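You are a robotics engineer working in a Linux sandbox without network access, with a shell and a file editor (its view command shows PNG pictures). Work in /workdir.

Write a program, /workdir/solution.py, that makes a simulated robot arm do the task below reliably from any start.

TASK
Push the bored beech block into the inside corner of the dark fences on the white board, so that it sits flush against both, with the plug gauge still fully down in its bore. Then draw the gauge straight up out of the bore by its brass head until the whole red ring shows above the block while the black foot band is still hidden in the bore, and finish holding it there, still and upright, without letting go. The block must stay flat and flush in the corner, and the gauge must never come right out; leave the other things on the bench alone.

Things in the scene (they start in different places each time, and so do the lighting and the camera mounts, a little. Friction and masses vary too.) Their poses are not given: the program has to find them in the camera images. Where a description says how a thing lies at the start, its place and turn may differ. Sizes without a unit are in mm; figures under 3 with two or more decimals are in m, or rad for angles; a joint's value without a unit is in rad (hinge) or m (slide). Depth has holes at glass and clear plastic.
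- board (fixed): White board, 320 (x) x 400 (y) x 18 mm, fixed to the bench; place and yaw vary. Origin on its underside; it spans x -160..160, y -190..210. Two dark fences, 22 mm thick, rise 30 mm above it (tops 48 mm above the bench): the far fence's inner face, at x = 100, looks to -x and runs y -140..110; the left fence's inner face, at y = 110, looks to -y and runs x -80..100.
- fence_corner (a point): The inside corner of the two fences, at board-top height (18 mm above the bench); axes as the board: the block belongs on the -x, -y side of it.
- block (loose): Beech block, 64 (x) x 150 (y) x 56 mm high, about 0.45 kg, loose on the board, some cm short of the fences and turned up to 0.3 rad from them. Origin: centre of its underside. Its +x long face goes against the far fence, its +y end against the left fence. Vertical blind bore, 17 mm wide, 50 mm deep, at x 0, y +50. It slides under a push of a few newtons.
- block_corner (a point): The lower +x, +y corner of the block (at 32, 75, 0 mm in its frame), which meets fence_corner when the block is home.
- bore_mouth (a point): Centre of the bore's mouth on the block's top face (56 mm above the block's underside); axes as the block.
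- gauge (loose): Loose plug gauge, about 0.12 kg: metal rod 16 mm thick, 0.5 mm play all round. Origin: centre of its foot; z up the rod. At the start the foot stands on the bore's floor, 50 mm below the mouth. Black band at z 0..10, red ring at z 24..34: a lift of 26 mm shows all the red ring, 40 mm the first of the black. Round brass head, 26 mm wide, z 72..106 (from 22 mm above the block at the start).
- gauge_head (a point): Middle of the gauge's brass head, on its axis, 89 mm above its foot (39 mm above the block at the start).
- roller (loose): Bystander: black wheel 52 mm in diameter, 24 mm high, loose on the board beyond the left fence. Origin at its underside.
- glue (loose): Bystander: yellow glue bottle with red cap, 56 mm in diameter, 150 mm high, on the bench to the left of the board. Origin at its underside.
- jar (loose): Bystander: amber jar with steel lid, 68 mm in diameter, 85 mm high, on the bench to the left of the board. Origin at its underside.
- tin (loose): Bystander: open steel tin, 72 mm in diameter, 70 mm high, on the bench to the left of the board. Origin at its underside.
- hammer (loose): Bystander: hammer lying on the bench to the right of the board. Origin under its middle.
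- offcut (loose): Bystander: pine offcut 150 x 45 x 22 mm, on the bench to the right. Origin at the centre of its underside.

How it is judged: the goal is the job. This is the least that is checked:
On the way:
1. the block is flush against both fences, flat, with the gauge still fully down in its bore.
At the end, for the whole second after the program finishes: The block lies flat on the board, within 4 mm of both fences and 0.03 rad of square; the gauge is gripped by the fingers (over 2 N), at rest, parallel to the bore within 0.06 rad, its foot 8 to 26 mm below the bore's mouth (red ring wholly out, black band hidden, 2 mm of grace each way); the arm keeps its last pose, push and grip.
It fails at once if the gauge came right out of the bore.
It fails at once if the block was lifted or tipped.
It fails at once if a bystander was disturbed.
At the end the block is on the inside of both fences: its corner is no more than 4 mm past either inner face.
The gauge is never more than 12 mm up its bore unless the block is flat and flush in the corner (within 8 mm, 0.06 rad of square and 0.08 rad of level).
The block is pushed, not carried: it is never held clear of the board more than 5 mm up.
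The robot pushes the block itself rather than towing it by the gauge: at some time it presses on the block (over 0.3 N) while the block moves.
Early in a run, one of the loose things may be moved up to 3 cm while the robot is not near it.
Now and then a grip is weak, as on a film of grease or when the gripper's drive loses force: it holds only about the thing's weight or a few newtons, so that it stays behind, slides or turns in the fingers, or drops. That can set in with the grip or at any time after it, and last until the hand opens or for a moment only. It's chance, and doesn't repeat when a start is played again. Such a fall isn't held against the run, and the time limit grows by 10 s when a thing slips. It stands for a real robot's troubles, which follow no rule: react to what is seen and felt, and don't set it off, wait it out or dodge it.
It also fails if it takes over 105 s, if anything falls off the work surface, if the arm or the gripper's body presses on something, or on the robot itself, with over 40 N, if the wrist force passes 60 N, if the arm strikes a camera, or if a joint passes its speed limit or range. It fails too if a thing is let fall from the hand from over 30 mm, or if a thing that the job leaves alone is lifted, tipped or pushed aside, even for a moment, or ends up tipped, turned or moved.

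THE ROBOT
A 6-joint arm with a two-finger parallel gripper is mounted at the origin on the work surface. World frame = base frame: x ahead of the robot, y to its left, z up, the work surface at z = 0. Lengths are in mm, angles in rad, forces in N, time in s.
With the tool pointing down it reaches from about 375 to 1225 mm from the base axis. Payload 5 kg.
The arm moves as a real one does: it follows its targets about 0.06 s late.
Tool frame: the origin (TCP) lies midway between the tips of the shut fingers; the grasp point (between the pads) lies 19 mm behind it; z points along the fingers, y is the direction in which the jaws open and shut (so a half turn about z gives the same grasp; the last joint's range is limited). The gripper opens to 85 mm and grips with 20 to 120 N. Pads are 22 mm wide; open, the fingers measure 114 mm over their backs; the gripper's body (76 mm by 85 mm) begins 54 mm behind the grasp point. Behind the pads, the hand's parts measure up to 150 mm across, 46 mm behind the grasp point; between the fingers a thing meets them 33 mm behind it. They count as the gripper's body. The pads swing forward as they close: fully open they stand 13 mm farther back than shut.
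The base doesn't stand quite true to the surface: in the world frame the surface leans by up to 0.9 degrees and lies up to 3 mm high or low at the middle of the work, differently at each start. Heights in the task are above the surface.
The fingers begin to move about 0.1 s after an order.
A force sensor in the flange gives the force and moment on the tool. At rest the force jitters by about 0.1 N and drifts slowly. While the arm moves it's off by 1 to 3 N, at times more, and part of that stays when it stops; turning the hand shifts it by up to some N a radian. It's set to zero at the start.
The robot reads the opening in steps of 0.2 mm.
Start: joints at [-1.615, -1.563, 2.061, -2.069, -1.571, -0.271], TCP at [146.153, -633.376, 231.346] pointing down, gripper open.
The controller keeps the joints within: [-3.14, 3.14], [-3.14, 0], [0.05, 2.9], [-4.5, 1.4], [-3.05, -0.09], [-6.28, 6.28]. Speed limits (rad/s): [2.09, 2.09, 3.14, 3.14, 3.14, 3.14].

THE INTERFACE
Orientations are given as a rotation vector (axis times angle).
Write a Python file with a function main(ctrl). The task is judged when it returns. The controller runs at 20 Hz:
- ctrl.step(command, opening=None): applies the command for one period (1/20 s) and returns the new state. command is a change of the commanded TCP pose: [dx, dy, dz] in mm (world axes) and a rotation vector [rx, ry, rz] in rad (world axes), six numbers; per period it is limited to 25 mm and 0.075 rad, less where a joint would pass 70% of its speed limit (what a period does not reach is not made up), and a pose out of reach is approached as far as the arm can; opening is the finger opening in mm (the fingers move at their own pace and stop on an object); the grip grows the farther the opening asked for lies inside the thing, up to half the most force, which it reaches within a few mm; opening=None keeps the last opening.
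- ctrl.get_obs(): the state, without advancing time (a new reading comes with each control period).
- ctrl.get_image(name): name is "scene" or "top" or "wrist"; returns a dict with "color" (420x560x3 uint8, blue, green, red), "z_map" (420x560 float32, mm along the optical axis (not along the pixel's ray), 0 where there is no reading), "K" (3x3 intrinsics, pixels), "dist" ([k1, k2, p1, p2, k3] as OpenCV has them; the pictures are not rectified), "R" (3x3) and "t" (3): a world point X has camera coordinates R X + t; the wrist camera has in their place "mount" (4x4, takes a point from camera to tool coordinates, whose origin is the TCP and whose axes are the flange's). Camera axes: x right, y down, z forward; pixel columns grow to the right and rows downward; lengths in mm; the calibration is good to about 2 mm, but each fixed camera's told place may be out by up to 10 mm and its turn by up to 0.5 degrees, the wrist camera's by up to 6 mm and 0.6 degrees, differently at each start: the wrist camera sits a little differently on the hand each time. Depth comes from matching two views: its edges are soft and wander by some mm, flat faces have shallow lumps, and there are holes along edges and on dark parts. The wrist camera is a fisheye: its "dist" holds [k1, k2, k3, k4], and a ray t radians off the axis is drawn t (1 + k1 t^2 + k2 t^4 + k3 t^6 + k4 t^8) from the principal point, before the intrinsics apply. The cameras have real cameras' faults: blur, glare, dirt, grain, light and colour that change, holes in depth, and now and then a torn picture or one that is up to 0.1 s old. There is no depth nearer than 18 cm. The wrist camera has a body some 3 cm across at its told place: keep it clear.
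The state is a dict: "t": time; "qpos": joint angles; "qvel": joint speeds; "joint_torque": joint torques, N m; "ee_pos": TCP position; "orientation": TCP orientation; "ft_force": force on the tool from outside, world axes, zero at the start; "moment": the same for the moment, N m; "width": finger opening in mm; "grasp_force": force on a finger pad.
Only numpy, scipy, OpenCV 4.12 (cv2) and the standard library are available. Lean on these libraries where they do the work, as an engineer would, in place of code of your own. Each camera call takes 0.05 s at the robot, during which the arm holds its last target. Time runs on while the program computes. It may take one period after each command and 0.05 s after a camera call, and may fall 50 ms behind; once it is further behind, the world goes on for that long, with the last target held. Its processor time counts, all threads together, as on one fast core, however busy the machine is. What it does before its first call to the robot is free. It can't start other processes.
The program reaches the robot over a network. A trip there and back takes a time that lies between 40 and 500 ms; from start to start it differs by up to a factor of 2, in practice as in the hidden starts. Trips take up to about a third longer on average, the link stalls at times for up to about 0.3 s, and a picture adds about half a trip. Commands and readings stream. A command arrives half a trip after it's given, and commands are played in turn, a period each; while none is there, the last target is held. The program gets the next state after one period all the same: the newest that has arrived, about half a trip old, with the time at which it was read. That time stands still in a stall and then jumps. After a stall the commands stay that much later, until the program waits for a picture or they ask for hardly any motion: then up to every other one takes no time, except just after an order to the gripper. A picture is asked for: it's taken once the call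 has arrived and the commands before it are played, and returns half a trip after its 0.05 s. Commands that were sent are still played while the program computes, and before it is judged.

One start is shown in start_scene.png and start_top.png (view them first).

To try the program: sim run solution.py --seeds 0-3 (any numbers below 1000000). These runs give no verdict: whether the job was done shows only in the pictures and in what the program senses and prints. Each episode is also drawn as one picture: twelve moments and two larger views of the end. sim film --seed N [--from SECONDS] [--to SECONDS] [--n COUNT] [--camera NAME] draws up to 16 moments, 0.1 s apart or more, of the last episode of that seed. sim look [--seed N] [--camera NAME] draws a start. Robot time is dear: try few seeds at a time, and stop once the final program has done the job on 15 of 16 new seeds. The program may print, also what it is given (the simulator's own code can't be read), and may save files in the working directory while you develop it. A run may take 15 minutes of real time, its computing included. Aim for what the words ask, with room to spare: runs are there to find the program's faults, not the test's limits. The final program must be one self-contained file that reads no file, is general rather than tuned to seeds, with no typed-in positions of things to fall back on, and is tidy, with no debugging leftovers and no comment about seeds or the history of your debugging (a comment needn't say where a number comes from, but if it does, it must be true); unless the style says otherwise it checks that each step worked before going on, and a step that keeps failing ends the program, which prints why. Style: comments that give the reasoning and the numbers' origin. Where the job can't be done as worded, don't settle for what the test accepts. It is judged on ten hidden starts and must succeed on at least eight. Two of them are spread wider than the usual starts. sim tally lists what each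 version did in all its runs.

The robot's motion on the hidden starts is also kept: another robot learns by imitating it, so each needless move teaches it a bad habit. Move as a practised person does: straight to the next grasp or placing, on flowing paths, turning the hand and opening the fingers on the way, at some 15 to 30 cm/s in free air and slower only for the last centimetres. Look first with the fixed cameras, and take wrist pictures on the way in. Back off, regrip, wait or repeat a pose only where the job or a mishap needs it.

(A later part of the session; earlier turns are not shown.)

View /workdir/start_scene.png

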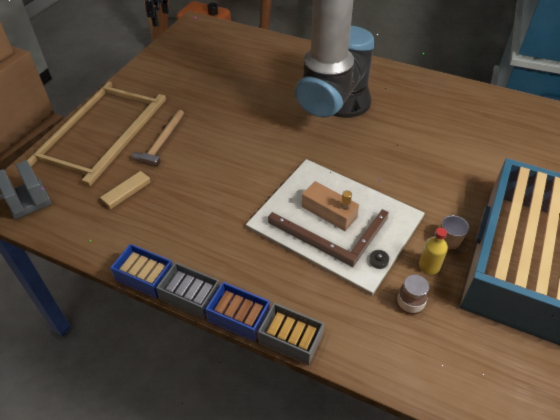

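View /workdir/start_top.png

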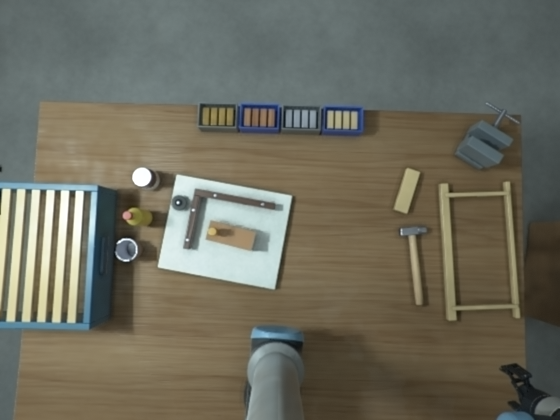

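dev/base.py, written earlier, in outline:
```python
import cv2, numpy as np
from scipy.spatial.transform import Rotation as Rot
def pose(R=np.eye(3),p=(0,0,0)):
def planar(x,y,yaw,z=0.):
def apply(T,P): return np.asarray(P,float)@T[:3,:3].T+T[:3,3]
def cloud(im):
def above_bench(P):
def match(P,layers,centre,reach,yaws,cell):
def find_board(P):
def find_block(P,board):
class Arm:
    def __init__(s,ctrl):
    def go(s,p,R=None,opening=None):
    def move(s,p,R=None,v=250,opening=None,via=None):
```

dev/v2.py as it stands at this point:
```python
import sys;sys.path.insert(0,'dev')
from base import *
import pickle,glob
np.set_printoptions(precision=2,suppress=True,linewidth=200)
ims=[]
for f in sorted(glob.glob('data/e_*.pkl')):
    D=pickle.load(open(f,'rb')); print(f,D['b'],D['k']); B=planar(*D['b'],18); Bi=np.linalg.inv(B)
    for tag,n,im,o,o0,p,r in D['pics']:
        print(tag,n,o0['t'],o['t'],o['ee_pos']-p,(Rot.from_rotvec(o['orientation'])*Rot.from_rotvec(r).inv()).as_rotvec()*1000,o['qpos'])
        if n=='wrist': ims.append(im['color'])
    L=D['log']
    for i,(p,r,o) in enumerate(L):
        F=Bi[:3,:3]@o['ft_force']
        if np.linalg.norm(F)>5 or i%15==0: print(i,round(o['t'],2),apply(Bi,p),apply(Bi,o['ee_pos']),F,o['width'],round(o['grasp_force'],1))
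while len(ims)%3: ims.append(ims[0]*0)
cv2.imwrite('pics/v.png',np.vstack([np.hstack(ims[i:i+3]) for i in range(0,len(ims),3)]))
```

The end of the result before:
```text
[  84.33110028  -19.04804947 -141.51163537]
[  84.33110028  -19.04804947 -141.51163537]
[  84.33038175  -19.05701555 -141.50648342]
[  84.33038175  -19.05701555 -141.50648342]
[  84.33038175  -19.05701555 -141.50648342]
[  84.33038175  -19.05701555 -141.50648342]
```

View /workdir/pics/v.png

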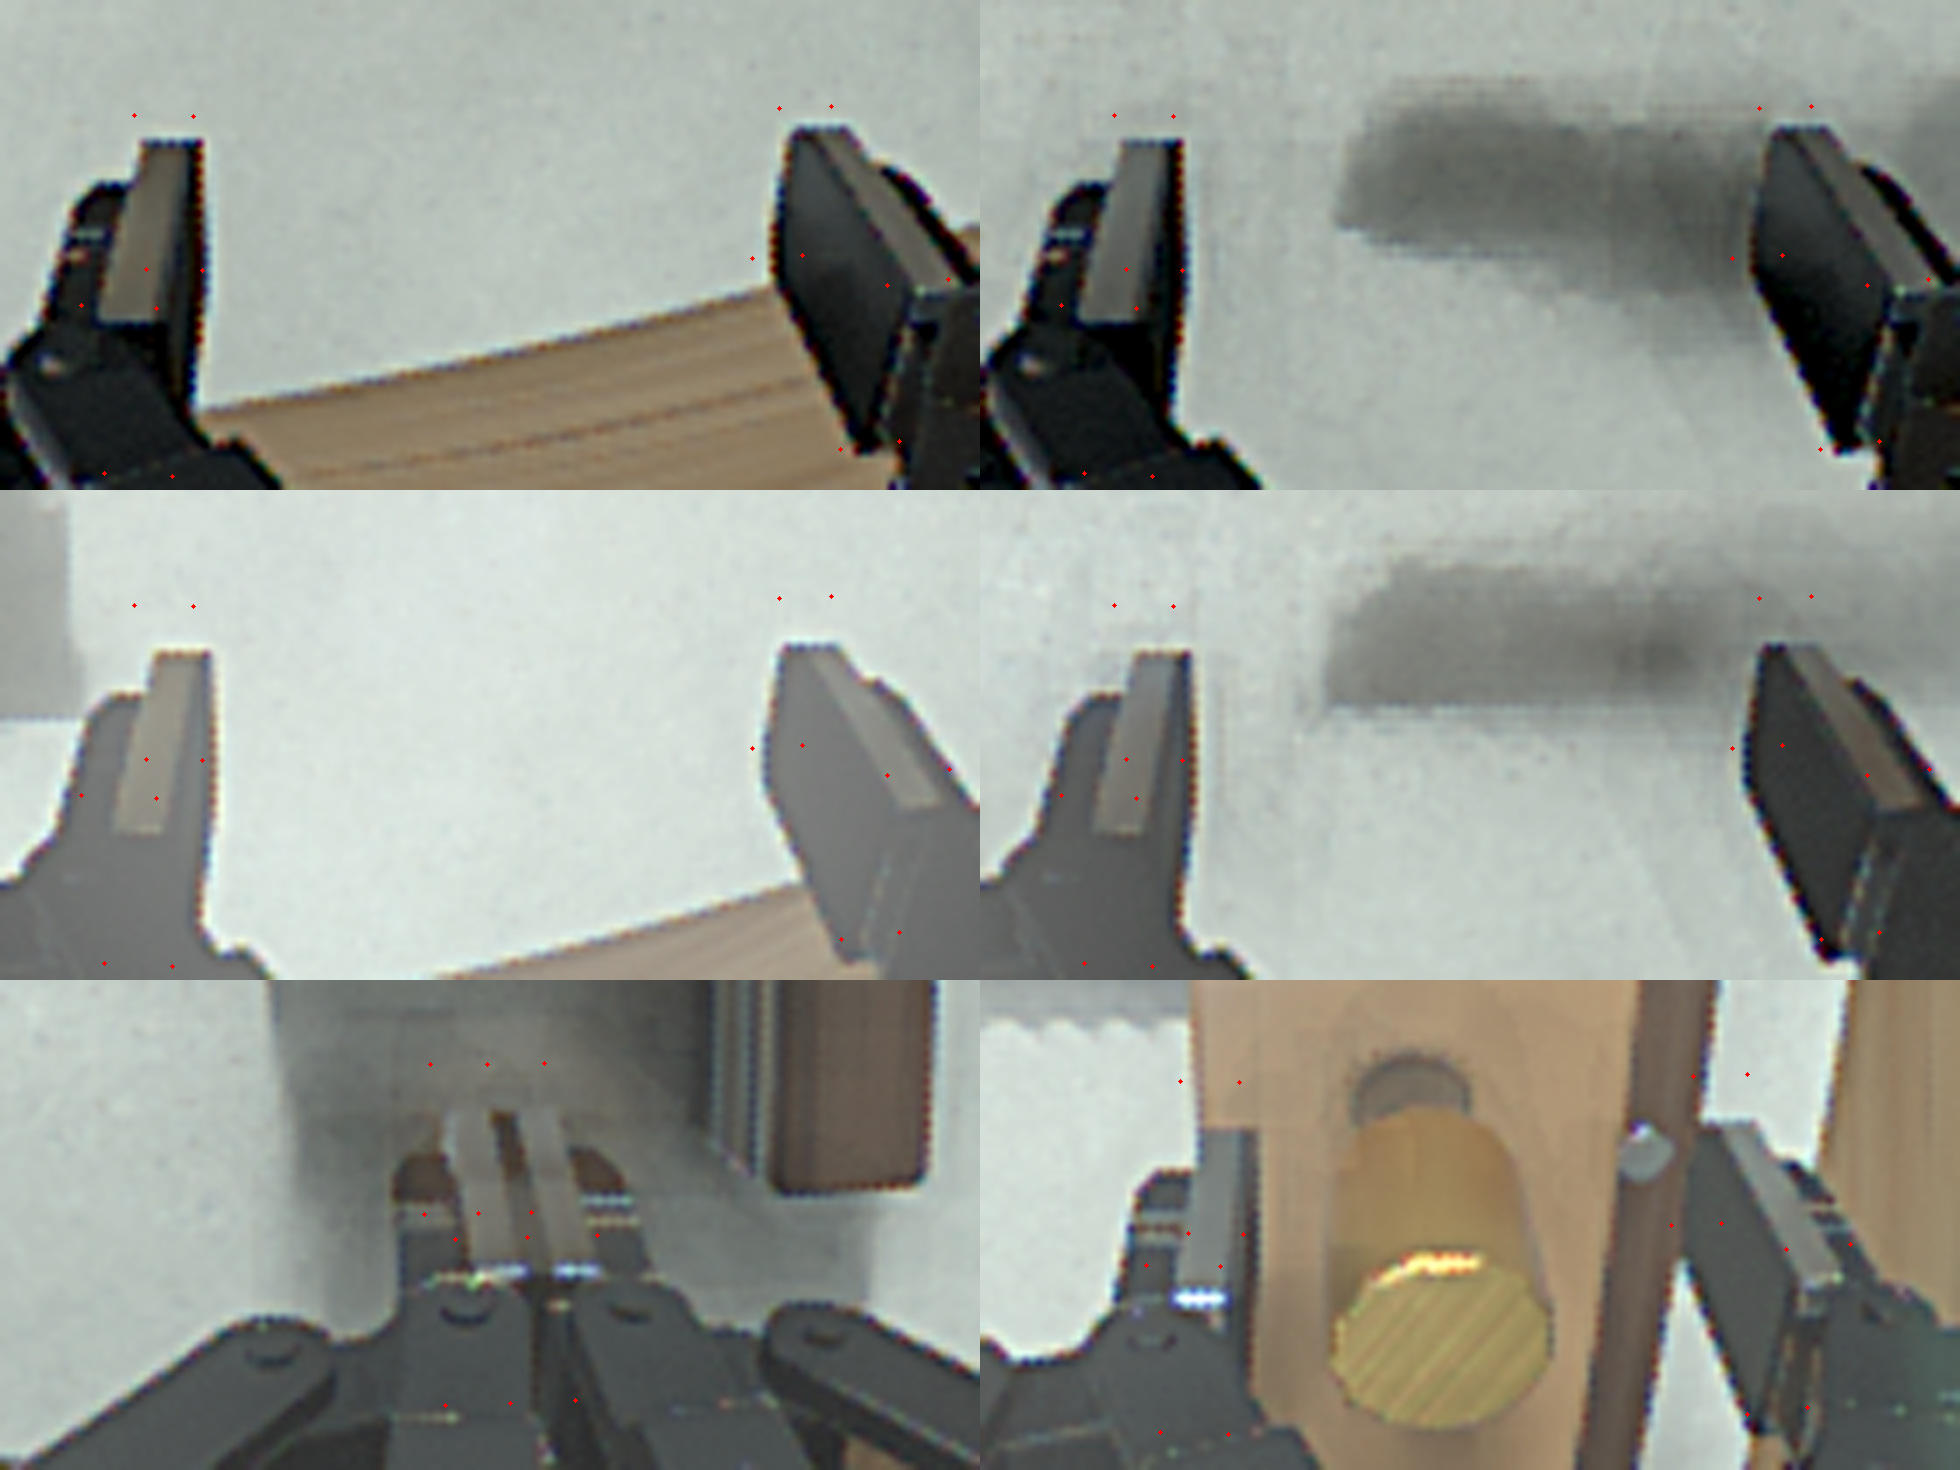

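```bash
cd /workdir; cat > dev/fk.py <<'E'
import sys;sys.path.insert(0,'dev')
from base import *
import pickle,glob
np.set_printoptions(precision=3,suppress=True,linewidth=200)
d=[180.7,0,0,174.15,119.85,116.55];a=[0,-612.7,-571.55,0,0,0];al=[np.pi/2,0,0,np.pi/2,-np.pi/2,0]
def fk(q):
    T=planar(0,0,np.pi)
    for i in range(6): T=T@planar(0,0,q[i],d[i])@pose(Rot.from_euler('x',al[i]).as_matrix(),(a[i],0,0))
    return T
D=pickle.load(open(sorted(glob.glob('data/e_*.pkl'))[1],'rb'))
for tag,n,im,o,o0,p,r in D['pics']:
    M=np.linalg.inv(fk(o['qpos']))@pose(Rot.from_rotvec(o['orientation']).as_matrix(),o['ee_pos']); print(tag,M[:3,3],Rot.from_matrix(M[:3,:3]).as_rotvec())
L=116.55+M[2,3]
def elbow(p,R):
    z=R[:,2]; w=p-L*z; q1=np.arctan2(w[1],w[0])-np.arcsin(174.15/np.hypot(*w[:2])); ax=np.array([-np.sin(q1),np.cos(q1),0])
    u=np.cross(ax,z);u/=np.linalg.norm(u); w1=w+119.85*u-174.15*ax-[0,0,180.7]
    return np.arccos(np.clip((w1@w1-612.7**2-571.55**2)/(2*612.7*571.55),-1,1))
for tag,n,im,o,o0,p,r in D['pics']: print(tag,elbow(p,Rot.from_rotvec(r).as_matrix()),o['qpos'][2])
for r in (340,360,380,400,420,440):
    print(r,[round(elbow(np.array([r,0,30.]),Rot.from_euler('y',-l).as_matrix()@DOWN),2) for l in(0,.1,.2,.26,.33)])
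E
python3 dev/fk.py
```

```text
start [  0.056   0.359 172.537] [-0.    -0.    -1.571]
start [  0.056   0.359 172.537] [-0.    -0.    -1.571]
hover [  0.012   0.053 172.326] [-0.    -0.    -1.571]
pre1 [  0.119  -0.269 172.269] [-0.     0.    -1.571]
end1 [  0.11   -0.264 172.282] [-0.     0.    -1.571]
pre2 [ -0.194  -0.291 172.454] [-0.    -0.    -1.571]
end2 [ -0.188  -0.271 172.431] [ 0.    -0.    -1.571]
over [ -0.313   0.085 172.462] [-0.     0.    -1.571]
over [ -0.313   0.085 172.462] [-0.    -0.    -1.571]
around [ -0.246   0.1   172.411] [-0.    -0.    -1.571]
start 2.0619613133587076 2.0611940243702644
start 2.0619613133587076 2.0611972421339266
hover 2.684514632251911 2.6845010084971324
pre1 2.7730149602207366 2.7735310199365526
end1 2.604554734002499 2.6069642608918886
pre2 2.233699570836696 2.2331153866392612
end2 2.2986890930145147 2.297269690911298
over 2.2470100903867016 2.2464371107597207
over 2.2470100903867016 2.246433832354758
around 2.295025773234907 2.294614906795041
340 [np.float64(2.77), np.float64(2.83), np.float64(2.89), np.float64(2.93), np.float64(2.97)]
360 [np.float64(2.74), np.float64(2.8), np.float64(2.86), np.float64(2.9), np.float64(2.94)]
380 [np.float64(2.71), np.float64(2.77), np.float64(2.83), np.float64(2.86), np.float64(2.91)]
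400 [np.float64(2.67), np.float64(2.73), np.float64(2.79), np.float64(2.83), np.float64(2.87)]
420 [np.float64(2.64), np.float64(2.7), np.float64(2.76), np.float64(2.79), np.float64(2.84)]
440 [np.float64(2.61), np.float64(2.66), np.float64(2.72), np.float64(2.76), np.float64(2.8)]
```

```bash
cd /workdir; cat > solution.py <<'E'
"""Push the bored block into the corner of the fences, then draw its plug gauge.

A fixed camera places the board and block roughly.  The wrist camera then fits the
known shapes to the edges it sees, the finger pads included, which also tells where
it really sits on the hand.  The block is pushed to the far fence with two fingers,
then along it to the left fence with the fingers shut; each push ends by feel.  The
gauge is gripped, raised, and looked at to make sure that it came along.

Units are mm, rad, N and s.  "Board frame" is the task's, but with z = 0 on the
board's top.  A block pose is (x, y, yaw) in that frame.
"""
import itertools

import cv2
import numpy as np
from scipy.optimize import least_squares
from scipy.signal import lfilter
from scipy.spatial.transform import Rotation

cv2.setNumThreads(1)  # the processor time of all threads counts

# ---- Shapes, from the task's text; a box is (low corner, high corner) ----
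BOARD_THICKNESS = 18.0
BOARD = np.array([[-160, -190, -BOARD_THICKNESS], [160, 210, 0]], float)
FAR_FENCE = np.array([[100, -140, 0], [122, 132, 30]], float)
LEFT_FENCE = np.array([[-80, 110, 0], [100, 132, 30]], float)
BLOCK = np.array([[-32, -75, 0], [32, 75, 56]], float)
FENCE_FACES = np.array([100.0, 110.0])
HOME = np.array([68.0, 35.0, 0.0])       # block pose when flush against both fences
BORE = np.array([0.0, 50.0])             # in the block's frame
HEAD_RADIUS, HEAD_BOTTOM, HEAD_TOP = 13.0, 78.0, 112.0  # above the board, gauge down
ROD_RADIUS, RING_MIDDLE = 8.0, 35.0
PAD_HALF_WIDTH = 11.0

DT = 0.05
FAR, LEFT = 0, 1                         # a fence, and the board axis that leads to it


class Failure(Exception):
    """A step did not work and cannot be put right."""


# =============================== Geometry ===============================

def transform(rotvec=(0, 0, 0), shift=(0, 0, 0)):
    T = np.eye(4)
    T[:3, :3] = cv2.Rodrigues(np.array(rotvec, float))[0]
    T[:3, 3] = shift
    return T


def planar(x, y, yaw, z=0.0):
    return transform((0, 0, yaw), (x, y, z))


def apply(T, points):
    return np.asarray(points, float) @ T[:3, :3].T + T[:3, 3]


def turn_between(A, B):
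    """Rotation vector, in world axes, that turns pose A into pose B."""
    return Rotation.from_matrix(B[:3, :3] @ A[:3, :3].T).as_rotvec()


def tip_setback(opening):
    """How far the tips stand behind the TCP: they swing on an arc, 13 mm when wide open."""
    return 13.0 * ((opening / 2 - 5) ** 2 - 25) / (37.5 ** 2 - 25)


def gaps(block):
    """Widest gap along the block's face to the far fence and to the left fence."""
    corners = apply(planar(*block), [(32, -75, 0), (32, 75, 0), (-32, 75, 0)])
    return FENCE_FACES - (corners[:2, 0].min(), corners[1:, 1].min())


# ======================= Rough places, fixed camera =======================

class Pattern:
    """A plan view made of weighted rectangles, one list per layer, to slide over maps."""

    def __init__(self, layers, cell):
        self.layers, self.cell = layers, cell
        radius = max(np.hypot(np.abs(r[:2]).max(), np.abs(r[2:4]).max())
                     for layer in layers for r in layer)
        self.half = int(radius / cell) + 1

    def grid_half(self, reach):
        return self.half + np.ceil(np.divide(reach, self.cell)).astype(int)

    def drawn(self, yaw):
        axis = np.arange(-self.half, self.half + 1, dtype=np.float32) * self.cell
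        c, s = np.float32(np.cos(yaw)), np.float32(np.sin(yaw))
        x, y = c * axis[:, None] + s * axis, c * axis - s * axis[:, None]

        def cover(x0, x1, y0, y1):
            depth = np.minimum(np.minimum(x - x0, x1 - x), np.minimum(y - y0, y1 - y))
            return np.clip(depth / self.cell + 0.5, 0, 1)

        image = np.dstack([sum(r[4] * cover(*r[:4]) for r in layer) for layer in self.layers])
        return image / np.abs(image).sum()

    def best(self, maps, centre, yaws):
        """Best (score, (x, y, yaw)) in maps centred on centre; a perfect match scores 1."""
        found = []
        for yaw in yaws:
            scores = cv2.matchTemplate(maps.astype(np.float32), self.drawn(yaw), cv2.TM_CCORR)
            _, score, _, (j, i) = cv2.minMaxLoc(scores)
            offset = (np.array([i, j]) - np.array(scores.shape) // 2) * self.cell
            found.append((score, (*(np.array(centre[:2]) + offset), yaw)))
        return max(found)


# Each shape counts for, and a rim round it against: weight 2 inside on top of -1 overall.
BOARD_PLAN = [[(-160, 160, -190, 210, 2), (-185, 185, -215, 235, -1)],
              [(100, 122, -140, 132, 8), (-80, 100, 110, 132, 8),
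               (85, 137, -140, 147, -2), (-80, 85, 95, 147, -2)]]
BOARD_BANDS = [(9, 200), (33, 60)]       # heights above the bench: board 18, fences 48
BLOCK_PLAN = [[(-32, 32, -75, 75, 2), (-44, 44, -87, 87, -1)]]
BLOCK_BANDS = [(60, 140)]                # block 74, gauge 130
WORK_MIDDLE, WORK_REACH = (620, 0), (280, 420)  # the bench area ahead of the robot
BLOCK_AREA, BLOCK_REACH = (-10, -40, 0), (110, 130)  # the board inside the fences
BLOCK_TURNS = np.arange(-0.7, 0.71, 0.07)  # 0.3 rad is usual; leave room for more


def heights_above_bench(picture):
    """Depth readings as (x, y, height above the bench plane fitted to them)."""
    v, u = np.nonzero(picture["z_map"] > 0)
    rays = cv2.undistortPoints(np.c_[u, v].astype(np.float32)[:, None],
                               picture["K"], picture["dist"])[:, 0]
    points = np.c_[rays, np.ones(len(u))] * picture["z_map"][v, u, None]
    points = (points - picture["t"]) @ picture["R"]
    points = points[(np.abs(points - (*WORK_MIDDLE, 50)) < (500, 700, 100)).all(axis=1)]
    low = points[np.abs(points[:, 2]) < 40][::7]
    if len(low) < 500:
        return np.empty((0, 3))
    design = np.c_[low[:, :2], np.ones(len(low))]
    plane = np.array([0, 0, np.median(low[:, 2])])
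    for tolerance in (12, 8, 5, 5):
        near = np.abs(design @ plane - low[:, 2]) < tolerance
        plane = np.linalg.lstsq(design[near], low[near, 2], rcond=None)[0]
    points[:, 2] -= points[:, :2] @ plane[:2] + plane[2]
    return points


def match_heights(points, plan, bands, centre, reach, yaws, cell):
    """Match a plan to maps that are +1 in a height band, -1 outside and 0 in depth holes."""
    pattern = Pattern(plan, cell)
    half = pattern.grid_half(reach)
    shape = 2 * half + 1
    cells = np.rint((points[:, :2] - centre[:2]) / cell).astype(int) + half
    inside = ((cells >= 0) & (cells < shape)).all(axis=1)
    index, z = np.ravel_multi_index(cells[inside].T, shape), points[inside, 2]
    count = np.maximum(np.bincount(index, minlength=shape.prod()), 1)
    maps = [np.bincount(index, np.where((z > low) & (z < high), 1.0, -1.0), shape.prod()) / count
            for low, high in bands]
    return pattern.best(np.dstack([m.reshape(shape) for m in maps]), centre, yaws)


def locate_roughly(ctrl):
    """World pose of the board and the block's pose on it, good to 1 or 2 cm."""
    for camera in ("top", "scene", "top", "scene"):
        points = heights_above_bench(ctrl.get_image(camera))
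        _, board = match_heights(points, BOARD_PLAN, BOARD_BANDS, WORK_MIDDLE, WORK_REACH,
                                 np.arange(-np.pi, np.pi, 0.13), 16)
        board_score, board = match_heights(points, BOARD_PLAN, BOARD_BANDS, board, (24, 24),
                                           board[2] + np.arange(-0.1, 0.11, 0.02), 5)
        board = planar(*board, BOARD_THICKNESS)
        points[:, :2] = apply(np.linalg.inv(board), points)[:, :2]
        block_score, block = match_heights(points, BLOCK_PLAN, BLOCK_BANDS, BLOCK_AREA,
                                           BLOCK_REACH, BLOCK_TURNS, 5)
        if board_score > 0.45 and block_score > 0.35:
            return board, np.array(block)
    raise Failure("the fixed cameras do not show the board with the block on it")


# ======================== Fine places, wrist camera ========================

ON_BOARD, ON_BLOCK, ON_HAND = 0, 1, 2    # the frame in which a model point is given
EDGE_GROUPS = ("board", "fence", "block", "pad")
# Per group, the mix of blue, green and red that is higher inside the shape than outside.
EDGE_COLOUR = np.array([[1, 0, 0], [-0.33, -0.33, -0.33], [-1, 0, 1], [-0.33, -0.33, -0.33]])
EDGE_FRAME = np.array([ON_BOARD, ON_BOARD, ON_BLOCK, ON_HAND])
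EDGE_NOISE = 0.6                         # pixels
GAUGE_BOX = np.array([[-16, 34, 56], [16, 66, HEAD_TOP + 2]], float)


def outline(box, eye, spacing):
    """Points along a box's silhouette from eye: rows of point, tangent, inward direction."""
    rows = []
    for along in range(3):
        a, b = (along + 1) % 3, (along + 2) % 3
        length = box[1, along] - box[0, along]
        count = max(int(length / spacing), 1)
        for i, j in itertools.product((0, 1), repeat=2):
            sign_a, sign_b = 2 * i - 1, 2 * j - 1
            if ((eye[a] - box[i, a]) * sign_a > 0) == ((eye[b] - box[j, b]) * sign_b > 0):
                continue                 # both faces at this edge show, or neither does
            edge = np.zeros((count, 3, 3))
            edge[:, 0, along] = box[0, along] + (np.arange(count) + 1) * length / (count + 1)
            edge[:, 0, a], edge[:, 0, b] = box[i, a], box[j, b]
            edge[:, 1, along] = 1
            edge[:, 2, a], edge[:, 2, b] = -sign_a, -sign_b
            rows.append(edge)
    return np.concatenate(rows)


def pad_outline(opening):
    """The same for the pads' free edges: the tip's, and the gripping face's lower one."""
    rows = []
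    z = -tip_setback(opening)
    for side in (-1, 1):
        y = side * opening / 2
        rows += [[(PAD_HALF_WIDTH, y + side * d, z), (0, 1, 0), (-1, 0, -1)]
                 for d in np.linspace(2, 5, 6)]
        rows += [[(x, y, z), (1, 0, 0), (0, side, 0)] for x in np.linspace(-8, 8, 8)]
        rows += [[(-PAD_HALF_WIDTH, y, z - d), (0, 0, 1), (0, side, 0)]
                 for d in np.linspace(4, 28, 6)]
    return np.array(rows, float)


def hand_boxes(opening):
    """Fingers, linkage and body in the tool frame, with some mm to spare."""
    fingers = opening / 2 + 20
    return np.array([[[-16, -fingers, -60], [16, fingers, 3 - tip_setback(opening)]],
                     [[-26, -82, -130], [26, 82, -38]],
                     [[-48, -52, -250], [48, 52, -66]]], float)


def hidden_by(box, eye, points):
    """Which sight lines from eye to the points pass through the box."""
    with np.errstate(divide="ignore", invalid="ignore"):
        t = (box[:, None] - eye) / (points - eye)
    enter, leave = t.min(axis=0).max(axis=1), t.max(axis=0).min(axis=1)
    return (enter < leave) & (enter < 1) & (leave > 0)


class View:
    """A wrist picture and the state of the hand that took it."""

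    def __init__(self, picture, state):
        self.K, self.dist, self.mount = picture["K"], picture["dist"], picture["mount"]
        self.colour = cv2.GaussianBlur(picture["color"].astype(np.float32), (0, 0), 0.8)
        self.hand = transform(state["orientation"], state["ee_pos"])
        self.opening = state["width"]

    def pixels(self, points):
        """Project points given in the camera's frame."""
        flat = np.ascontiguousarray(points, float).reshape(-1, 1, 3)
        uv = cv2.fisheye.projectPoints(flat, np.zeros(3), np.zeros(3), self.K, self.dist)[0]
        return uv.reshape(*points.shape[:-1], 2)

    def sample(self, uv):
        """Colours at a two-dimensional array of pixel positions."""
        return cv2.remap(self.colour, uv.astype(np.float32), None, cv2.INTER_LINEAR,
                         borderMode=cv2.BORDER_REPLICATE)


class Survey:
    """Board pose and camera mount, sharpened by every picture, and the block's latest pose.

    The unknowns are a turn and a shift of the mount (0:6), the same for the board (6:12),
    and the block's pose (12:15).  What a picture tells about the first twelve is kept as
    the next one's prior.  Pictures with the hand turned tell the bench's lean apart from
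    the mount's, and the pads tie the camera to the fingers.
    """

    def __init__(self, board, block):
        self.rough_board = board
        self.x = np.r_[np.zeros(12), block]
        # Spreads from the task's tolerances: mount 0.6 deg and 6 mm; bench 0.9 deg and 3 mm.
        spread = np.r_[[0.005] * 3, [3.0] * 3, 0.009, 0.009, 0.04, 15.0, 15.0, 3.0]
        self.root_information = np.diag(1 / spread)
        self.pads_seen = False

    @property
    def board(self):
        return self.rough_board @ transform(self.x[6:9], self.x[9:12])

    @property
    def block(self):
        return self.x[12:]

    def to_camera(self, view, x):
        """Transforms into the camera's frame from the board's, the block's and the tool's."""
        hand = np.linalg.inv(view.mount @ transform(x[0:3], x[3:6]))
        board = hand @ np.linalg.inv(view.hand) @ self.rough_board @ transform(x[6:9], x[9:12])
        return np.array([board, board @ planar(*x[12:]), hand])

    def model_edges(self, view, x, groups):
        """Visible outline points of the groups: rows as from outline(), and their groups."""
        frames = self.to_camera(view, x)
        back = np.linalg.inv(frames)
        eyes = back[:, :3, 3]
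        solids = [(FAR_FENCE, ON_BOARD), (LEFT_FENCE, ON_BOARD), (BLOCK, ON_BLOCK),
                  (GAUGE_BOX, ON_BLOCK)] + [(box, ON_HAND) for box in hand_boxes(view.opening)]
        rows, labels = [], []
        for name, box, spacing in (("board", BOARD, 12), ("fence", FAR_FENCE, 7),
                                   ("fence", LEFT_FENCE, 7), ("block", BLOCK, 4)):
            if name not in groups:
                continue
            group = EDGE_GROUPS.index(name)
            frame = EDGE_FRAME[group]
            edges = outline(box, eyes[frame], spacing)
            points = apply(frames[frame], edges[:, 0])
            # Within 63 degrees of the axis the picture is lit and sharp all round.
            seen = points[:, 2] > 0.45 * np.linalg.norm(points, axis=1)
            for solid, its_frame in solids:
                if solid is not box:
                    # A near miss spoils an edge as well; the block may touch the fences.
                    grown = solid + np.array([[-2], [2]]) * (name != "block")
                    seen &= ~hidden_by(grown, eyes[its_frame], apply(back[its_frame], points))
            rows.append(edges[seen])
            labels += [group] * seen.sum()
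        if "pad" in groups:
            rows.append(pad_outline(view.opening))
            labels += [EDGE_GROUPS.index("pad")] * len(rows[-1])
        return np.concatenate(rows), np.array(labels, int)

    def project(self, view, x, points, labels):
        frames = self.to_camera(view, x)[EDGE_FRAME[labels]]
        return view.pixels(np.einsum("nij,nj->ni", frames[:, :3, :3], points) + frames[:, :3, 3])

    def fit_once(self, view, x, groups, reach):
        """Seek each outline point's edge within reach pixels, and fit the unknowns to them."""
        rows, labels = self.model_edges(view, x, groups)
        points = rows[:, 0]
        uv = self.project(view, x, points, labels)
        tangent, inward = (self.project(view, x, points + rows[:, k], labels) - uv for k in (1, 2))
        normal = tangent[:, ::-1] * (1, -1) / np.linalg.norm(tangent, axis=1, keepdims=True)
        normal *= np.sign((normal * inward).sum(axis=1, keepdims=True))

        steps = np.arange(-reach - 1, reach + 1.1, 0.5)
        colours = view.sample(uv[:, None] + steps[:, None] * normal[:, None])
        profile = np.einsum("nsc,nc->ns", colours, EDGE_COLOUR[labels])
        slope = profile[:, 2:] - profile[:, :-2]
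        peak = slope[:, 1:-1].argmax(axis=1) + 1
        before, top, after = (slope[np.arange(len(peak)), peak + k] for k in (-1, 0, 1))
        found = (top > 3) & (top >= before) & (top >= after)  # a true peak, above the grain
        offset = steps[peak + 1] + 0.25 * (after - before) / np.maximum(2 * top - before - after, 1e-3)
        target = uv + offset[:, None] * normal

        def misfit(x):
            return ((self.project(view, x, points, labels) - target) * normal).sum(axis=1)

        # Cauchy's loss on the edges alone, its scale shrinking with the search.
        scale, start = max(reach / 5, 0.5), x[12:].copy()

        def residuals(x):
            r = misfit(x) * found / scale
            return np.r_[np.sign(r) * np.sqrt(np.log1p(r * r)) * scale / EDGE_NOISE,
                         self.root_information @ (x[:12] - self.x[:12]),
                         (x[12:] - start) / (20, 20, 0.3)]

        fit = least_squares(residuals, x, x_scale="jac", max_nfev=4)
        agrees = found & (np.abs(misfit(fit.x)) < 1.2)
        return fit, rows, labels, agrees

    def search_block(self, view, x):
        """Find the block anywhere inside the fences, as the red-brown patch on the board."""
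        pattern = Pattern(BLOCK_PLAN, 3)
        nx, ny = pattern.grid_half(BLOCK_REACH)
        grid = np.mgrid[-nx:nx + 1, -ny:ny + 1, 0:1][..., 0].transpose(1, 2, 0) * pattern.cell
        grid = grid + np.add(BLOCK_AREA, (0, 0, BLOCK[1, 2]))
        frame = self.to_camera(view, x)[ON_BOARD]
        eye = np.linalg.inv(frame)[:3, 3]
        points = apply(frame, grid)
        colours = view.sample(view.pixels(points))
        # The bench is the same colour, so only what is seen against the board counts.
        behind = eye + (grid - eye) * eye[2] / (eye[2] - BLOCK[1, 2])
        usable = ((behind > BOARD[0]) & (behind < BOARD[1]))[..., :2].all(axis=-1) & (points[..., 2] > 0)
        if not usable.any():
            return x[12:]
        warmth = colours[..., 2] - colours[..., 0]
        cold, warm = np.percentile(warmth[usable], (30, 95))
        beech = np.clip((warmth - cold) / max(warm - cold, 1) * 4 - 2, -1, 1) * usable
        return pattern.best(beech, BLOCK_AREA, BLOCK_TURNS)[1]

    def update(self, view, block=None, pads=False):
        """Fit a picture; block is the expected pose, if any.  False if it does not fit."""
        x = self.x.copy()
        groups = ["board", "fence"] + ["pad"] * pads
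        if block is None:
            # The rough pose can be 25 pixels out, and the block may have been moved.
            for reach in (24, 10, 4):
                x = self.fit_once(view, x, groups if reach < 20 else groups[:2], reach)[0].x
            block = self.search_block(view, x)
        x[12:] = block
        for reach in (10, 4, 2):
            fit, rows, labels, agrees = self.fit_once(view, x, groups + ["block"], reach)
            x = fit.x

        def support(name, along=None):
            chosen = labels == EDGE_GROUPS.index(name)
            if along is not None:
                chosen &= rows[:, 1, along] != 0
            return agrees[chosen].sum() / max(chosen.sum(), 5)

        # Edges in both directions must agree, or a shape could have slid along itself.
        self.quality = [support(name, along) for name in ("board", "fence", "block") for along in (0, 1)]
        if min(self.quality) < 0.3 or np.mean(self.quality) < 0.55:
            return False
        self.x = x
        covariance = np.linalg.inv(fit.jac.T @ fit.jac)[:12, :12]
        self.root_information = np.linalg.cholesky(np.linalg.inv(covariance)).T
        self.pads_seen |= pads and min(support("pad", 0), support("pad", 1)) > 0.5
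        return True

    def gauge_lift(self, view):
        """How far the gauge stands up its bore, from the ends of the brass head's outline."""
        frame = self.to_camera(view, self.x)[ON_BLOCK]
        towards = np.linalg.inv(frame)[:2, 3] - BORE
        angles = np.arctan2(towards[1], towards[0]) + np.linspace(-0.8, 0.8, 15)
        near = np.c_[np.cos(angles), np.sin(angles)]
        lifts = np.arange(-6, 50, 0.2)

        def brassiness(rim, height):
            points = np.c_[BORE + rim, np.full(len(rim), height)] + lifts[:, None, None] * (0, 0, 1)
            colours = view.sample(view.pixels(apply(frame, points)))
            return (colours @ (-0.6, 1, -0.4)).mean(axis=1)  # yellow; beech and grey are near 0

        # The camera sees the top rim's far side and the bottom rim's near side.
        score = sum(brassiness(rim * (HEAD_RADIUS - 1), height) - brassiness(rim * (HEAD_RADIUS + 1), height)
                    for rim, height in ((-near, HEAD_TOP), (near, HEAD_BOTTOM)))
        return lifts[score.argmax()]


# ================================ Motion ================================

FREE_SPEED, NEAR_SPEED, TURN_SPEED = 280.0, 170.0, 1.2
BLEND = np.hanning(11)[1:-1] / np.hanning(11).sum()  # 0.45 s to change speed or direction
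KNOCK_FORCE = 25.0


class Arm:
    """Keeps the commanded pose and streams smooth paths to the controller."""

    def __init__(self, ctrl):
        self.ctrl = ctrl
        self.state = ctrl.get_obs()
        self.target = self.measured

    @property
    def measured(self):
        return transform(self.state["orientation"], self.state["ee_pos"])

    @property
    def force(self):
        return np.array(self.state["ft_force"])

    def step(self, pose, opening=None):
        command = np.r_[pose[:3, 3] - self.target[:3, 3], turn_between(self.target, pose)]
        self.state = self.ctrl.step(command, opening)
        self.target = pose

    def shift(self, offset):
        self.step(transform(shift=offset) @ self.target)

    def hold(self, periods, opening=None):
        for _ in range(periods):
            self.step(self.target, opening)

    def follow(self, legs):
        """Flow through legs of (pose, speed, opening), rounding the corners between them.

        Straight legs at even speed, smoothed in time, make a path without jerks.  An
        opening is ordered as its leg begins.  Returns False if an unexpected force cut
        the path short; the hand has then gone back to where it felt it.
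        """
        start = previous = self.target
        times, knots, orders = [0.0], [np.r_[start[:3, 3], 0, 0, 0]], {}
        for pose, speed, opening in legs:
            if opening is not None:
                orders[int(times[-1] / DT) + len(BLEND) // 2 * (len(times) > 1)] = opening
            times.append(times[-1] + max(np.linalg.norm(pose[:3, 3] - previous[:3, 3]) / speed,
                                         np.linalg.norm(turn_between(previous, pose)) / TURN_SPEED, 1e-3))
            knots.append(np.r_[pose[:3, 3], turn_between(start, pose)])
            previous = pose
        clock = np.arange(1, int(times[-1] / DT) + len(BLEND) + 1) * DT
        path = np.array([np.interp(clock, times, k) for k in np.transpose(knots)]).T
        path = knots[0] + lfilter(BLEND, 1, path - knots[0], axis=0)
        limit = max(KNOCK_FORCE, np.linalg.norm(self.force) + 10)
        for i, point in enumerate(path):
            pose = transform(point[3:]) @ start
            pose[:3, 3] = point[:3]
            self.step(pose, orders.get(i))
            if np.linalg.norm(self.force) > limit:
                self.give_way()
                return False
        return True

    def give_way(self):
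        felt = self.measured
        for _ in range(4):
            pose = transform(turn_between(self.target, felt) / 2) @ self.target
            pose[:3, 3] = felt[:3, 3] + (self.target[:3, 3] - felt[:3, 3]) / 4
            self.step(pose)

    def move(self, legs, what):
        if not self.follow(legs):
            raise Failure(f"the hand met something while {what}")

    def view(self):
        # The arm runs 0.06 s late and a picture can be 0.1 s old: let the hand come to rest.
        self.hold(3)
        picture = self.ctrl.get_image("wrist")
        self.state = self.ctrl.get_obs()
        return View(picture, self.state)


# ================================ The job ================================

# Two fingers 70 mm apart steer the long face; shut, they fit beside the fence for the end.
PUSH_OPENING = (70.0, 0.0)
# Where the tips meet the block, in its frame.  On the long face, a little away from the
# gauge; on the end, off centre so that the block's nose is turned into the far fence.
PUSH_POINT = ((-32.0, -5.0), (-7.0, -75.0))
PUSH_HEIGHT = 18.0       # below the fences' tops (30), so that pressing cannot tip the block
PUSH_SPEED = 80.0
LOOK_POINT = (-68.0, -5.0, 80.0)  # clear of block and gauge even if they were moved by 3 cm
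CLEAR_HEIGHT = HEAD_TOP + 18
SEAT_FORCE = 10.0        # well above the few newtons that slide the block
SEAT_LEAD = 1.1          # times up to 22 N/mm (measured) keeps the force under 35 N
FLUSH = 1.5              # the largest gap accepted; the job allows 4 mm

GRIP_HEIGHT = HEAD_BOTTOM + 2  # of the tips: the pads cover the head and leave the ring in view
GRIP_OPEN, GRIP_SHUT = 48.0, 18.0
FIRM_GRIP = 15.0
LIFT = 33.0              # midway between all the red showing (26) and the first black (40)
SLIP = 2.5
TRIES = 4


class Job:
    def __init__(self, ctrl):
        self.arm = Arm(ctrl)
        self.survey = Survey(*locate_roughly(ctrl))
        self.side = None                 # the fence towards which the hand is set to push

    def look(self, expected=None, pads=False):
        for _ in range(TRIES):
            view = self.arm.view()
            if self.survey.update(view, expected, pads):
                return view
            if expected is not None and self.survey.update(view, None, pads):
                return view
        raise Failure("the wrist camera's pictures do not fit the board and block")

    def hand_pose(self, block, point, yaw, lean=0.0):
        """TCP at a point of the block's frame, the camera's side of the hand towards yaw."""
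        return (self.survey.board @ planar(*block) @ planar(*point[:2], yaw, point[2])
                @ transform((0, -lean, 0)) @ transform((np.pi, 0, 0)))

    def pusher_pose(self, block, point, yaw, opening):
        """The pads' leading edge at a point of the block's frame, the hand leaning back.

        The lean makes the tips alone touch the block and keeps the hand's body off the
        gauge.  It also folds the elbow, so it is eased off where the point is so near
        the base that the elbow would pass 2.86 rad (its limit is 2.9).
        """
        radius = np.linalg.norm(self.hand_pose(block, point, yaw)[:2, 3])
        lean = np.clip((radius - 310) / 320, 0.12, 0.33)
        return (self.hand_pose(block, point, yaw, lean)
                @ transform(shift=(-PAD_HALF_WIDTH, 0, tip_setback(opening))))

    def before_face(self, block, side, distance, height=PUSH_HEIGHT, sideways=0.0):
        point = np.array([*PUSH_POINT[side], height])
        point[side] -= distance
        point[1 - side] += sideways
        return self.pusher_pose(block, point, side * np.pi / 2, PUSH_OPENING[side])

    def approach(self):
        """Swing round the base to just behind the block, and take the first wrist picture."""
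        start = self.arm.target
        goal = self.pusher_pose(self.survey.block, LOOK_POINT, 0, PUSH_OPENING[FAR])
        turn = turn_between(start, goal)
        a, b = (np.array([np.hypot(*T[:2, 3]), np.arctan2(T[1, 3], T[0, 3]), T[2, 3]])
                for T in (start, goal))
        legs = []
        for share in np.linspace(0, 1, 13)[1:]:
            # Height is lost mostly at the end, so that the hand passes high over the bench.
            radius, bearing, z = a + (b - a) * (share, share, share ** 4)
            pose = transform(turn * share) @ start
            pose[:3, 3] = radius * np.cos(bearing), radius * np.sin(bearing), z
            legs.append((pose, FREE_SPEED, None if legs else PUSH_OPENING[FAR]))
        self.arm.move(legs, "coming to the board")
        self.look(pads=True)
        if np.linalg.norm(self.arm.measured[:3, 3] - goal[:3, 3]) > 10:
            raise Failure("the arm cannot reach behind the block")

    def route_to_face(self, side):
        """Legs from wherever the hand is to 1 cm before the face that is to be pushed."""
        block, opening = self.survey.block, PUSH_OPENING[side]
        if self.side == side:
            return []
        if self.side is None:
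            here = apply(np.linalg.inv(self.survey.board), self.arm.target[:3, 3])
            height = max(here[2], BLOCK[1, 2] + 10)
            high = height > HEAD_TOP     # coming from the gauge: stay above it until clear
            return [(self.before_face(block, side, 30 if high else 20, height if high else 60),
                     NEAR_SPEED, opening),
                    (self.before_face(block, side, 12, PUSH_HEIGHT + 2), NEAR_SPEED, None)]
        # Straight back off the face, then round the free corner, turning on the way.
        corner = [self.pusher_pose(block, (-56, -70, 30), 0.55, 0),
                  self.pusher_pose(block, (-38, -100, 30), 1.15, 0)]
        first, second = corner if side == LEFT else corner[::-1]
        return [(self.before_face(block, self.side, 12, PUSH_HEIGHT + 2), PUSH_SPEED, None),
                (first, NEAR_SPEED, 0.0), (second, NEAR_SPEED, opening),
                (self.before_face(block, side, 14), NEAR_SPEED, None)]

    def push(self, side):
        """Push the block up to one fence, seat it by feel, and look where it ended."""
        block = self.survey.block.copy()
        goal = np.array([*block[:2], 0.0])
        goal[side] = HOME[side]
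        # The smooth push stops short of the fence by more than the survey can be wrong.
        margin = 2.5 if self.survey.pads_seen else 8.0
        travel = goal[side] - block[side] - margin
        legs = self.route_to_face(side)
        if travel > 0:
            # Meet the face gently and square on, and have the block straight by mid-way.
            halfway = np.r_[(block[:2] + goal[:2]) / 2, 0]
            legs.append((self.before_face(block, side, 0), PUSH_SPEED / 2, None))
            if travel > 15:
                legs.append((self.before_face(halfway, side, margin), PUSH_SPEED, None))
        # Along the far fence, bearing 1 mm towards it keeps the block's tail against it.
        legs.append((self.before_face(goal, side, margin, sideways=1.0 * (side == LEFT)), PUSH_SPEED, None))
        self.arm.follow(legs)
        self.side = side
        self.seat(side, 2 * margin + 3)
        self.look(goal)

    def seat(self, side, reach):
        """Creep on until the fence pushes back.

        Readings come up to a second late and the contact is stiff, so the target is never
        let more than SEAT_LEAD ahead of the place last reported.  That bounds the force
        whatever the link does.  Moving along the leaning hand's x axis, a little upward,
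        keeps the tips from wedging down the block's face as the arm gives.
        """
        arm = self.arm
        ahead, direction = self.survey.board[:3, side], arm.target[:3, 0]
        start = arm.target[:3, 3]
        for _ in range(int(12 / DT)):
            if -arm.force @ ahead > SEAT_FORCE:
                return
            if (arm.target[:3, 3] - start) @ ahead > reach:
                return
            lead = (arm.target[:3, 3] - arm.state["ee_pos"]) @ ahead
            arm.shift(direction * np.clip(SEAT_LEAD - lead, 0, 0.4))

    def push_home(self):
        for _ in range(2 * TRIES):
            open_sides = np.flatnonzero(gaps(self.survey.block) > FLUSH)
            if not len(open_sides):
                return
            self.push(int(open_sides[0]))
        raise Failure(f"the block will not go home: gaps {gaps(self.survey.block).round(1)} mm")

    def over_gauge(self, height):
        return self.hand_pose(self.survey.block, (*BORE, height), np.pi / 2)

    def reach_for_gauge(self):
        """Back off the block, arc over it and come down round the gauge's head."""
        block, legs = self.survey.block, []
        if self.side is not None:
            side = self.side
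            above = self.hand_pose(block, (*PUSH_POINT[side], BLOCK[1, 2] + 25), side * np.pi / 2, 0.25)
            legs = [(self.before_face(block, side, 8), PUSH_SPEED, None),
                    (self.before_face(block, side, 10, BLOCK[1, 2]), NEAR_SPEED, None),
                    (self.hand_pose(block, (-10 if side == LEFT else -45, -10, CLEAR_HEIGHT), np.pi / 2, 0.1), NEAR_SPEED, GRIP_OPEN)]
        self.side = None
        legs += [(self.over_gauge(CLEAR_HEIGHT), NEAR_SPEED, None),
                 (self.over_gauge(GRIP_HEIGHT), PUSH_SPEED, None)]
        self.arm.move(legs, "reaching for the gauge")

    def grip(self):
        arm = self.arm
        for _ in range(int(3 / DT)):
            arm.hold(1, GRIP_SHUT)
            if arm.state["grasp_force"] > FIRM_GRIP:
                break

    def run(self):
        self.approach()
        self.push_home()
        self.reach_for_gauge()
        self.grip()
        view = self.look(self.survey.block)
        print("down", self.survey.gauge_lift(view))
        self.arm.move([(self.over_gauge(GRIP_HEIGHT + LIFT), 40, None)], "lifting")
        view = self.look(self.survey.block)
        print("up", self.survey.gauge_lift(view))


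def main(ctrl):
    try:
        Job(ctrl).run()
    except Failure as failure:
        print("Stopped:", failure)
E
cat > dev/off.py <<'E'
import sys;sys.path.insert(0,'.')
from solution import *
import pickle,glob,time
np.set_printoptions(precision=2,suppress=True,linewidth=200)
def draw(S,view,im,groups=EDGE_GROUPS,k=1.5):
    fit,rows,labels,ag=S.fit_once(view,S.x.copy(),groups,2)
    uv=S.project(view,S.x,rows[:,0],labels); c=cv2.resize(im['color'],None,fx=k,fy=k,interpolation=cv2.INTER_CUBIC)
    for u,a in zip(uv,ag): cv2.circle(c,tuple(np.int32(((u+.5)*k-.5)*16)),16,(0,255,0) if a else (0,0,255),-1,cv2.LINE_AA,4)
    return c
if __name__=='__main__':
  ims=[]
  for f in sorted(glob.glob('data/e_*.pkl')):
    D=pickle.load(open(f,'rb'))
    class C:
        def get_image(s,n): return [p[2] for p in D['pics'] if p[1]==n][0]
    t=time.process_time();S=Survey(*locate_roughly(C()));print(time.process_time()-t,S.block)
    for tag,n,im,o,o0,p,r in D['pics']:
        if n!='wrist': continue
        t=time.process_time();v=View(im,o); ok=S.update(v,{'hover':None,'end1':None,'end2':HOME}.get(tag,S.block),tag in('hover',))
        print(tag,ok,round(time.process_time()-t,2),S.pads_seen,np.array(S.quality),'\n  ',S.x[:3]*1e3,S.x[3:6],S.x[6:9]*1e3,S.x[9:12],S.block*(1,1,1e3),gaps(S.block), S.gauge_lift(v))
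        if tag in('hover','end1','end2','around'): ims.append(draw(S,v,im,k=1.2))
  cv2.imwrite('pics/v.png',np.vstack([np.hstack(ims[i:i+3]) for i in range(0,len(ims)-2,3)]+[np.hstack([ims[-1]]*3)]))
E
python3 dev/off.py
```

View /workdir/pics/v.png

```text
0.42699491700000003 [-20.   -45.    -0.21]
hover True 0.23 True [0.93 1.   0.91 1.   1.   0.85] 
   [-0.87  1.28  3.19] [-1.06 -2.47  1.59] [  4.54 -13.86   2.9 ] [-1.57  4.02 -5.39] [ -17.15  -42.12 -198.02] [100.53  84.88] 36.80000000000004
pre1 True 0.04 True [0.89 0.8  0.7  0.72 1.   1.  ] 
   [0.79 0.04 3.34] [-0.86 -2.23  1.49] [  3.21 -11.     1.19] [-1.15  4.3  -4.88] [ -18.02  -42.61 -191.09] [100.85  85.06] 5.329070518200751e-15
0.38309607300000015 [  0.   -25.    -0.21]
hover True 0.23 True [0.95 1.   0.89 1.   0.9  1.  ] 
   [ 3.27  1.27 -2.22] [-2.07 -5.45 -2.71] [ 7.08 -2.59  9.09] [-7.52 -5.7  -3.82] [   2.59  -25.04 -246.68] [84.69 70.12] 44.40000000000005
pre1 True 0.05 True [0.93 1.   0.61 0.96 0.8  1.  ] 
   [ 0.11 -1.67 -1.92] [-1.6  -5.94 -2.68] [10.86  0.16  9.97] [-7.94 -5.33 -3.75] [   2.61  -25.02 -252.37] [85.13 70.38] 41.00000000000004
end1 True 0.06 True [0.91 1.   1.   1.   1.   1.  ] 
   [-1.25 -1.51 -5.03] [-1.74 -6.08 -2.55] [11.65  1.01 12.17] [-8.23 -5.11 -3.8 ] [ 68.65 -27.36  -4.78] [-0.29 62.52] 2.800000000000008
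pre2 True 0.03 True [0.63 1.   0.5  0.94 0.8  0.92] 
   [-0.66 -4.16  0.92] [-0.83 -5.13 -0.77] [11.23 -1.19  4.38] [-9.17 -4.78 -5.72] [ 68.55 -27.08  -3.66] [-0.28 62.2 ] 5.329070518200751e-15
end2 True 0.03 True [0.82 1.   0.52 1.   0.8  0.99] 
   [-0.84 -3.84 -1.34] [-0.96 -4.84 -0.21] [ 9.29 -1.67  5.63] [-9.48 -4.38 -6.37] [68.59 37.13  2.46] [-0.41 -2.05] 35.400000000000034
over False 0.03 True [1.   1.   0.89 1.   0.   1.  ] 
   [-0.84 -3.84 -1.34] [-0.96 -4.84 -0.21] [ 9.29 -1.67  5.63] [-9.48 -4.38 -6.37] [68.59 37.13  2.46] [-0.41 -2.05] 39.20000000000004
around False 0.03 True [1.   1.   0.86 1.   0.   1.  ] 
   [-0.84 -3.84 -1.34] [-0.96 -4.84 -0.21] [ 9.29 -1.67  5.63] [-9.48 -4.38 -6.37] [68.59 37.13  2.46] [-0.41 -2.05] 37.60000000000004
```

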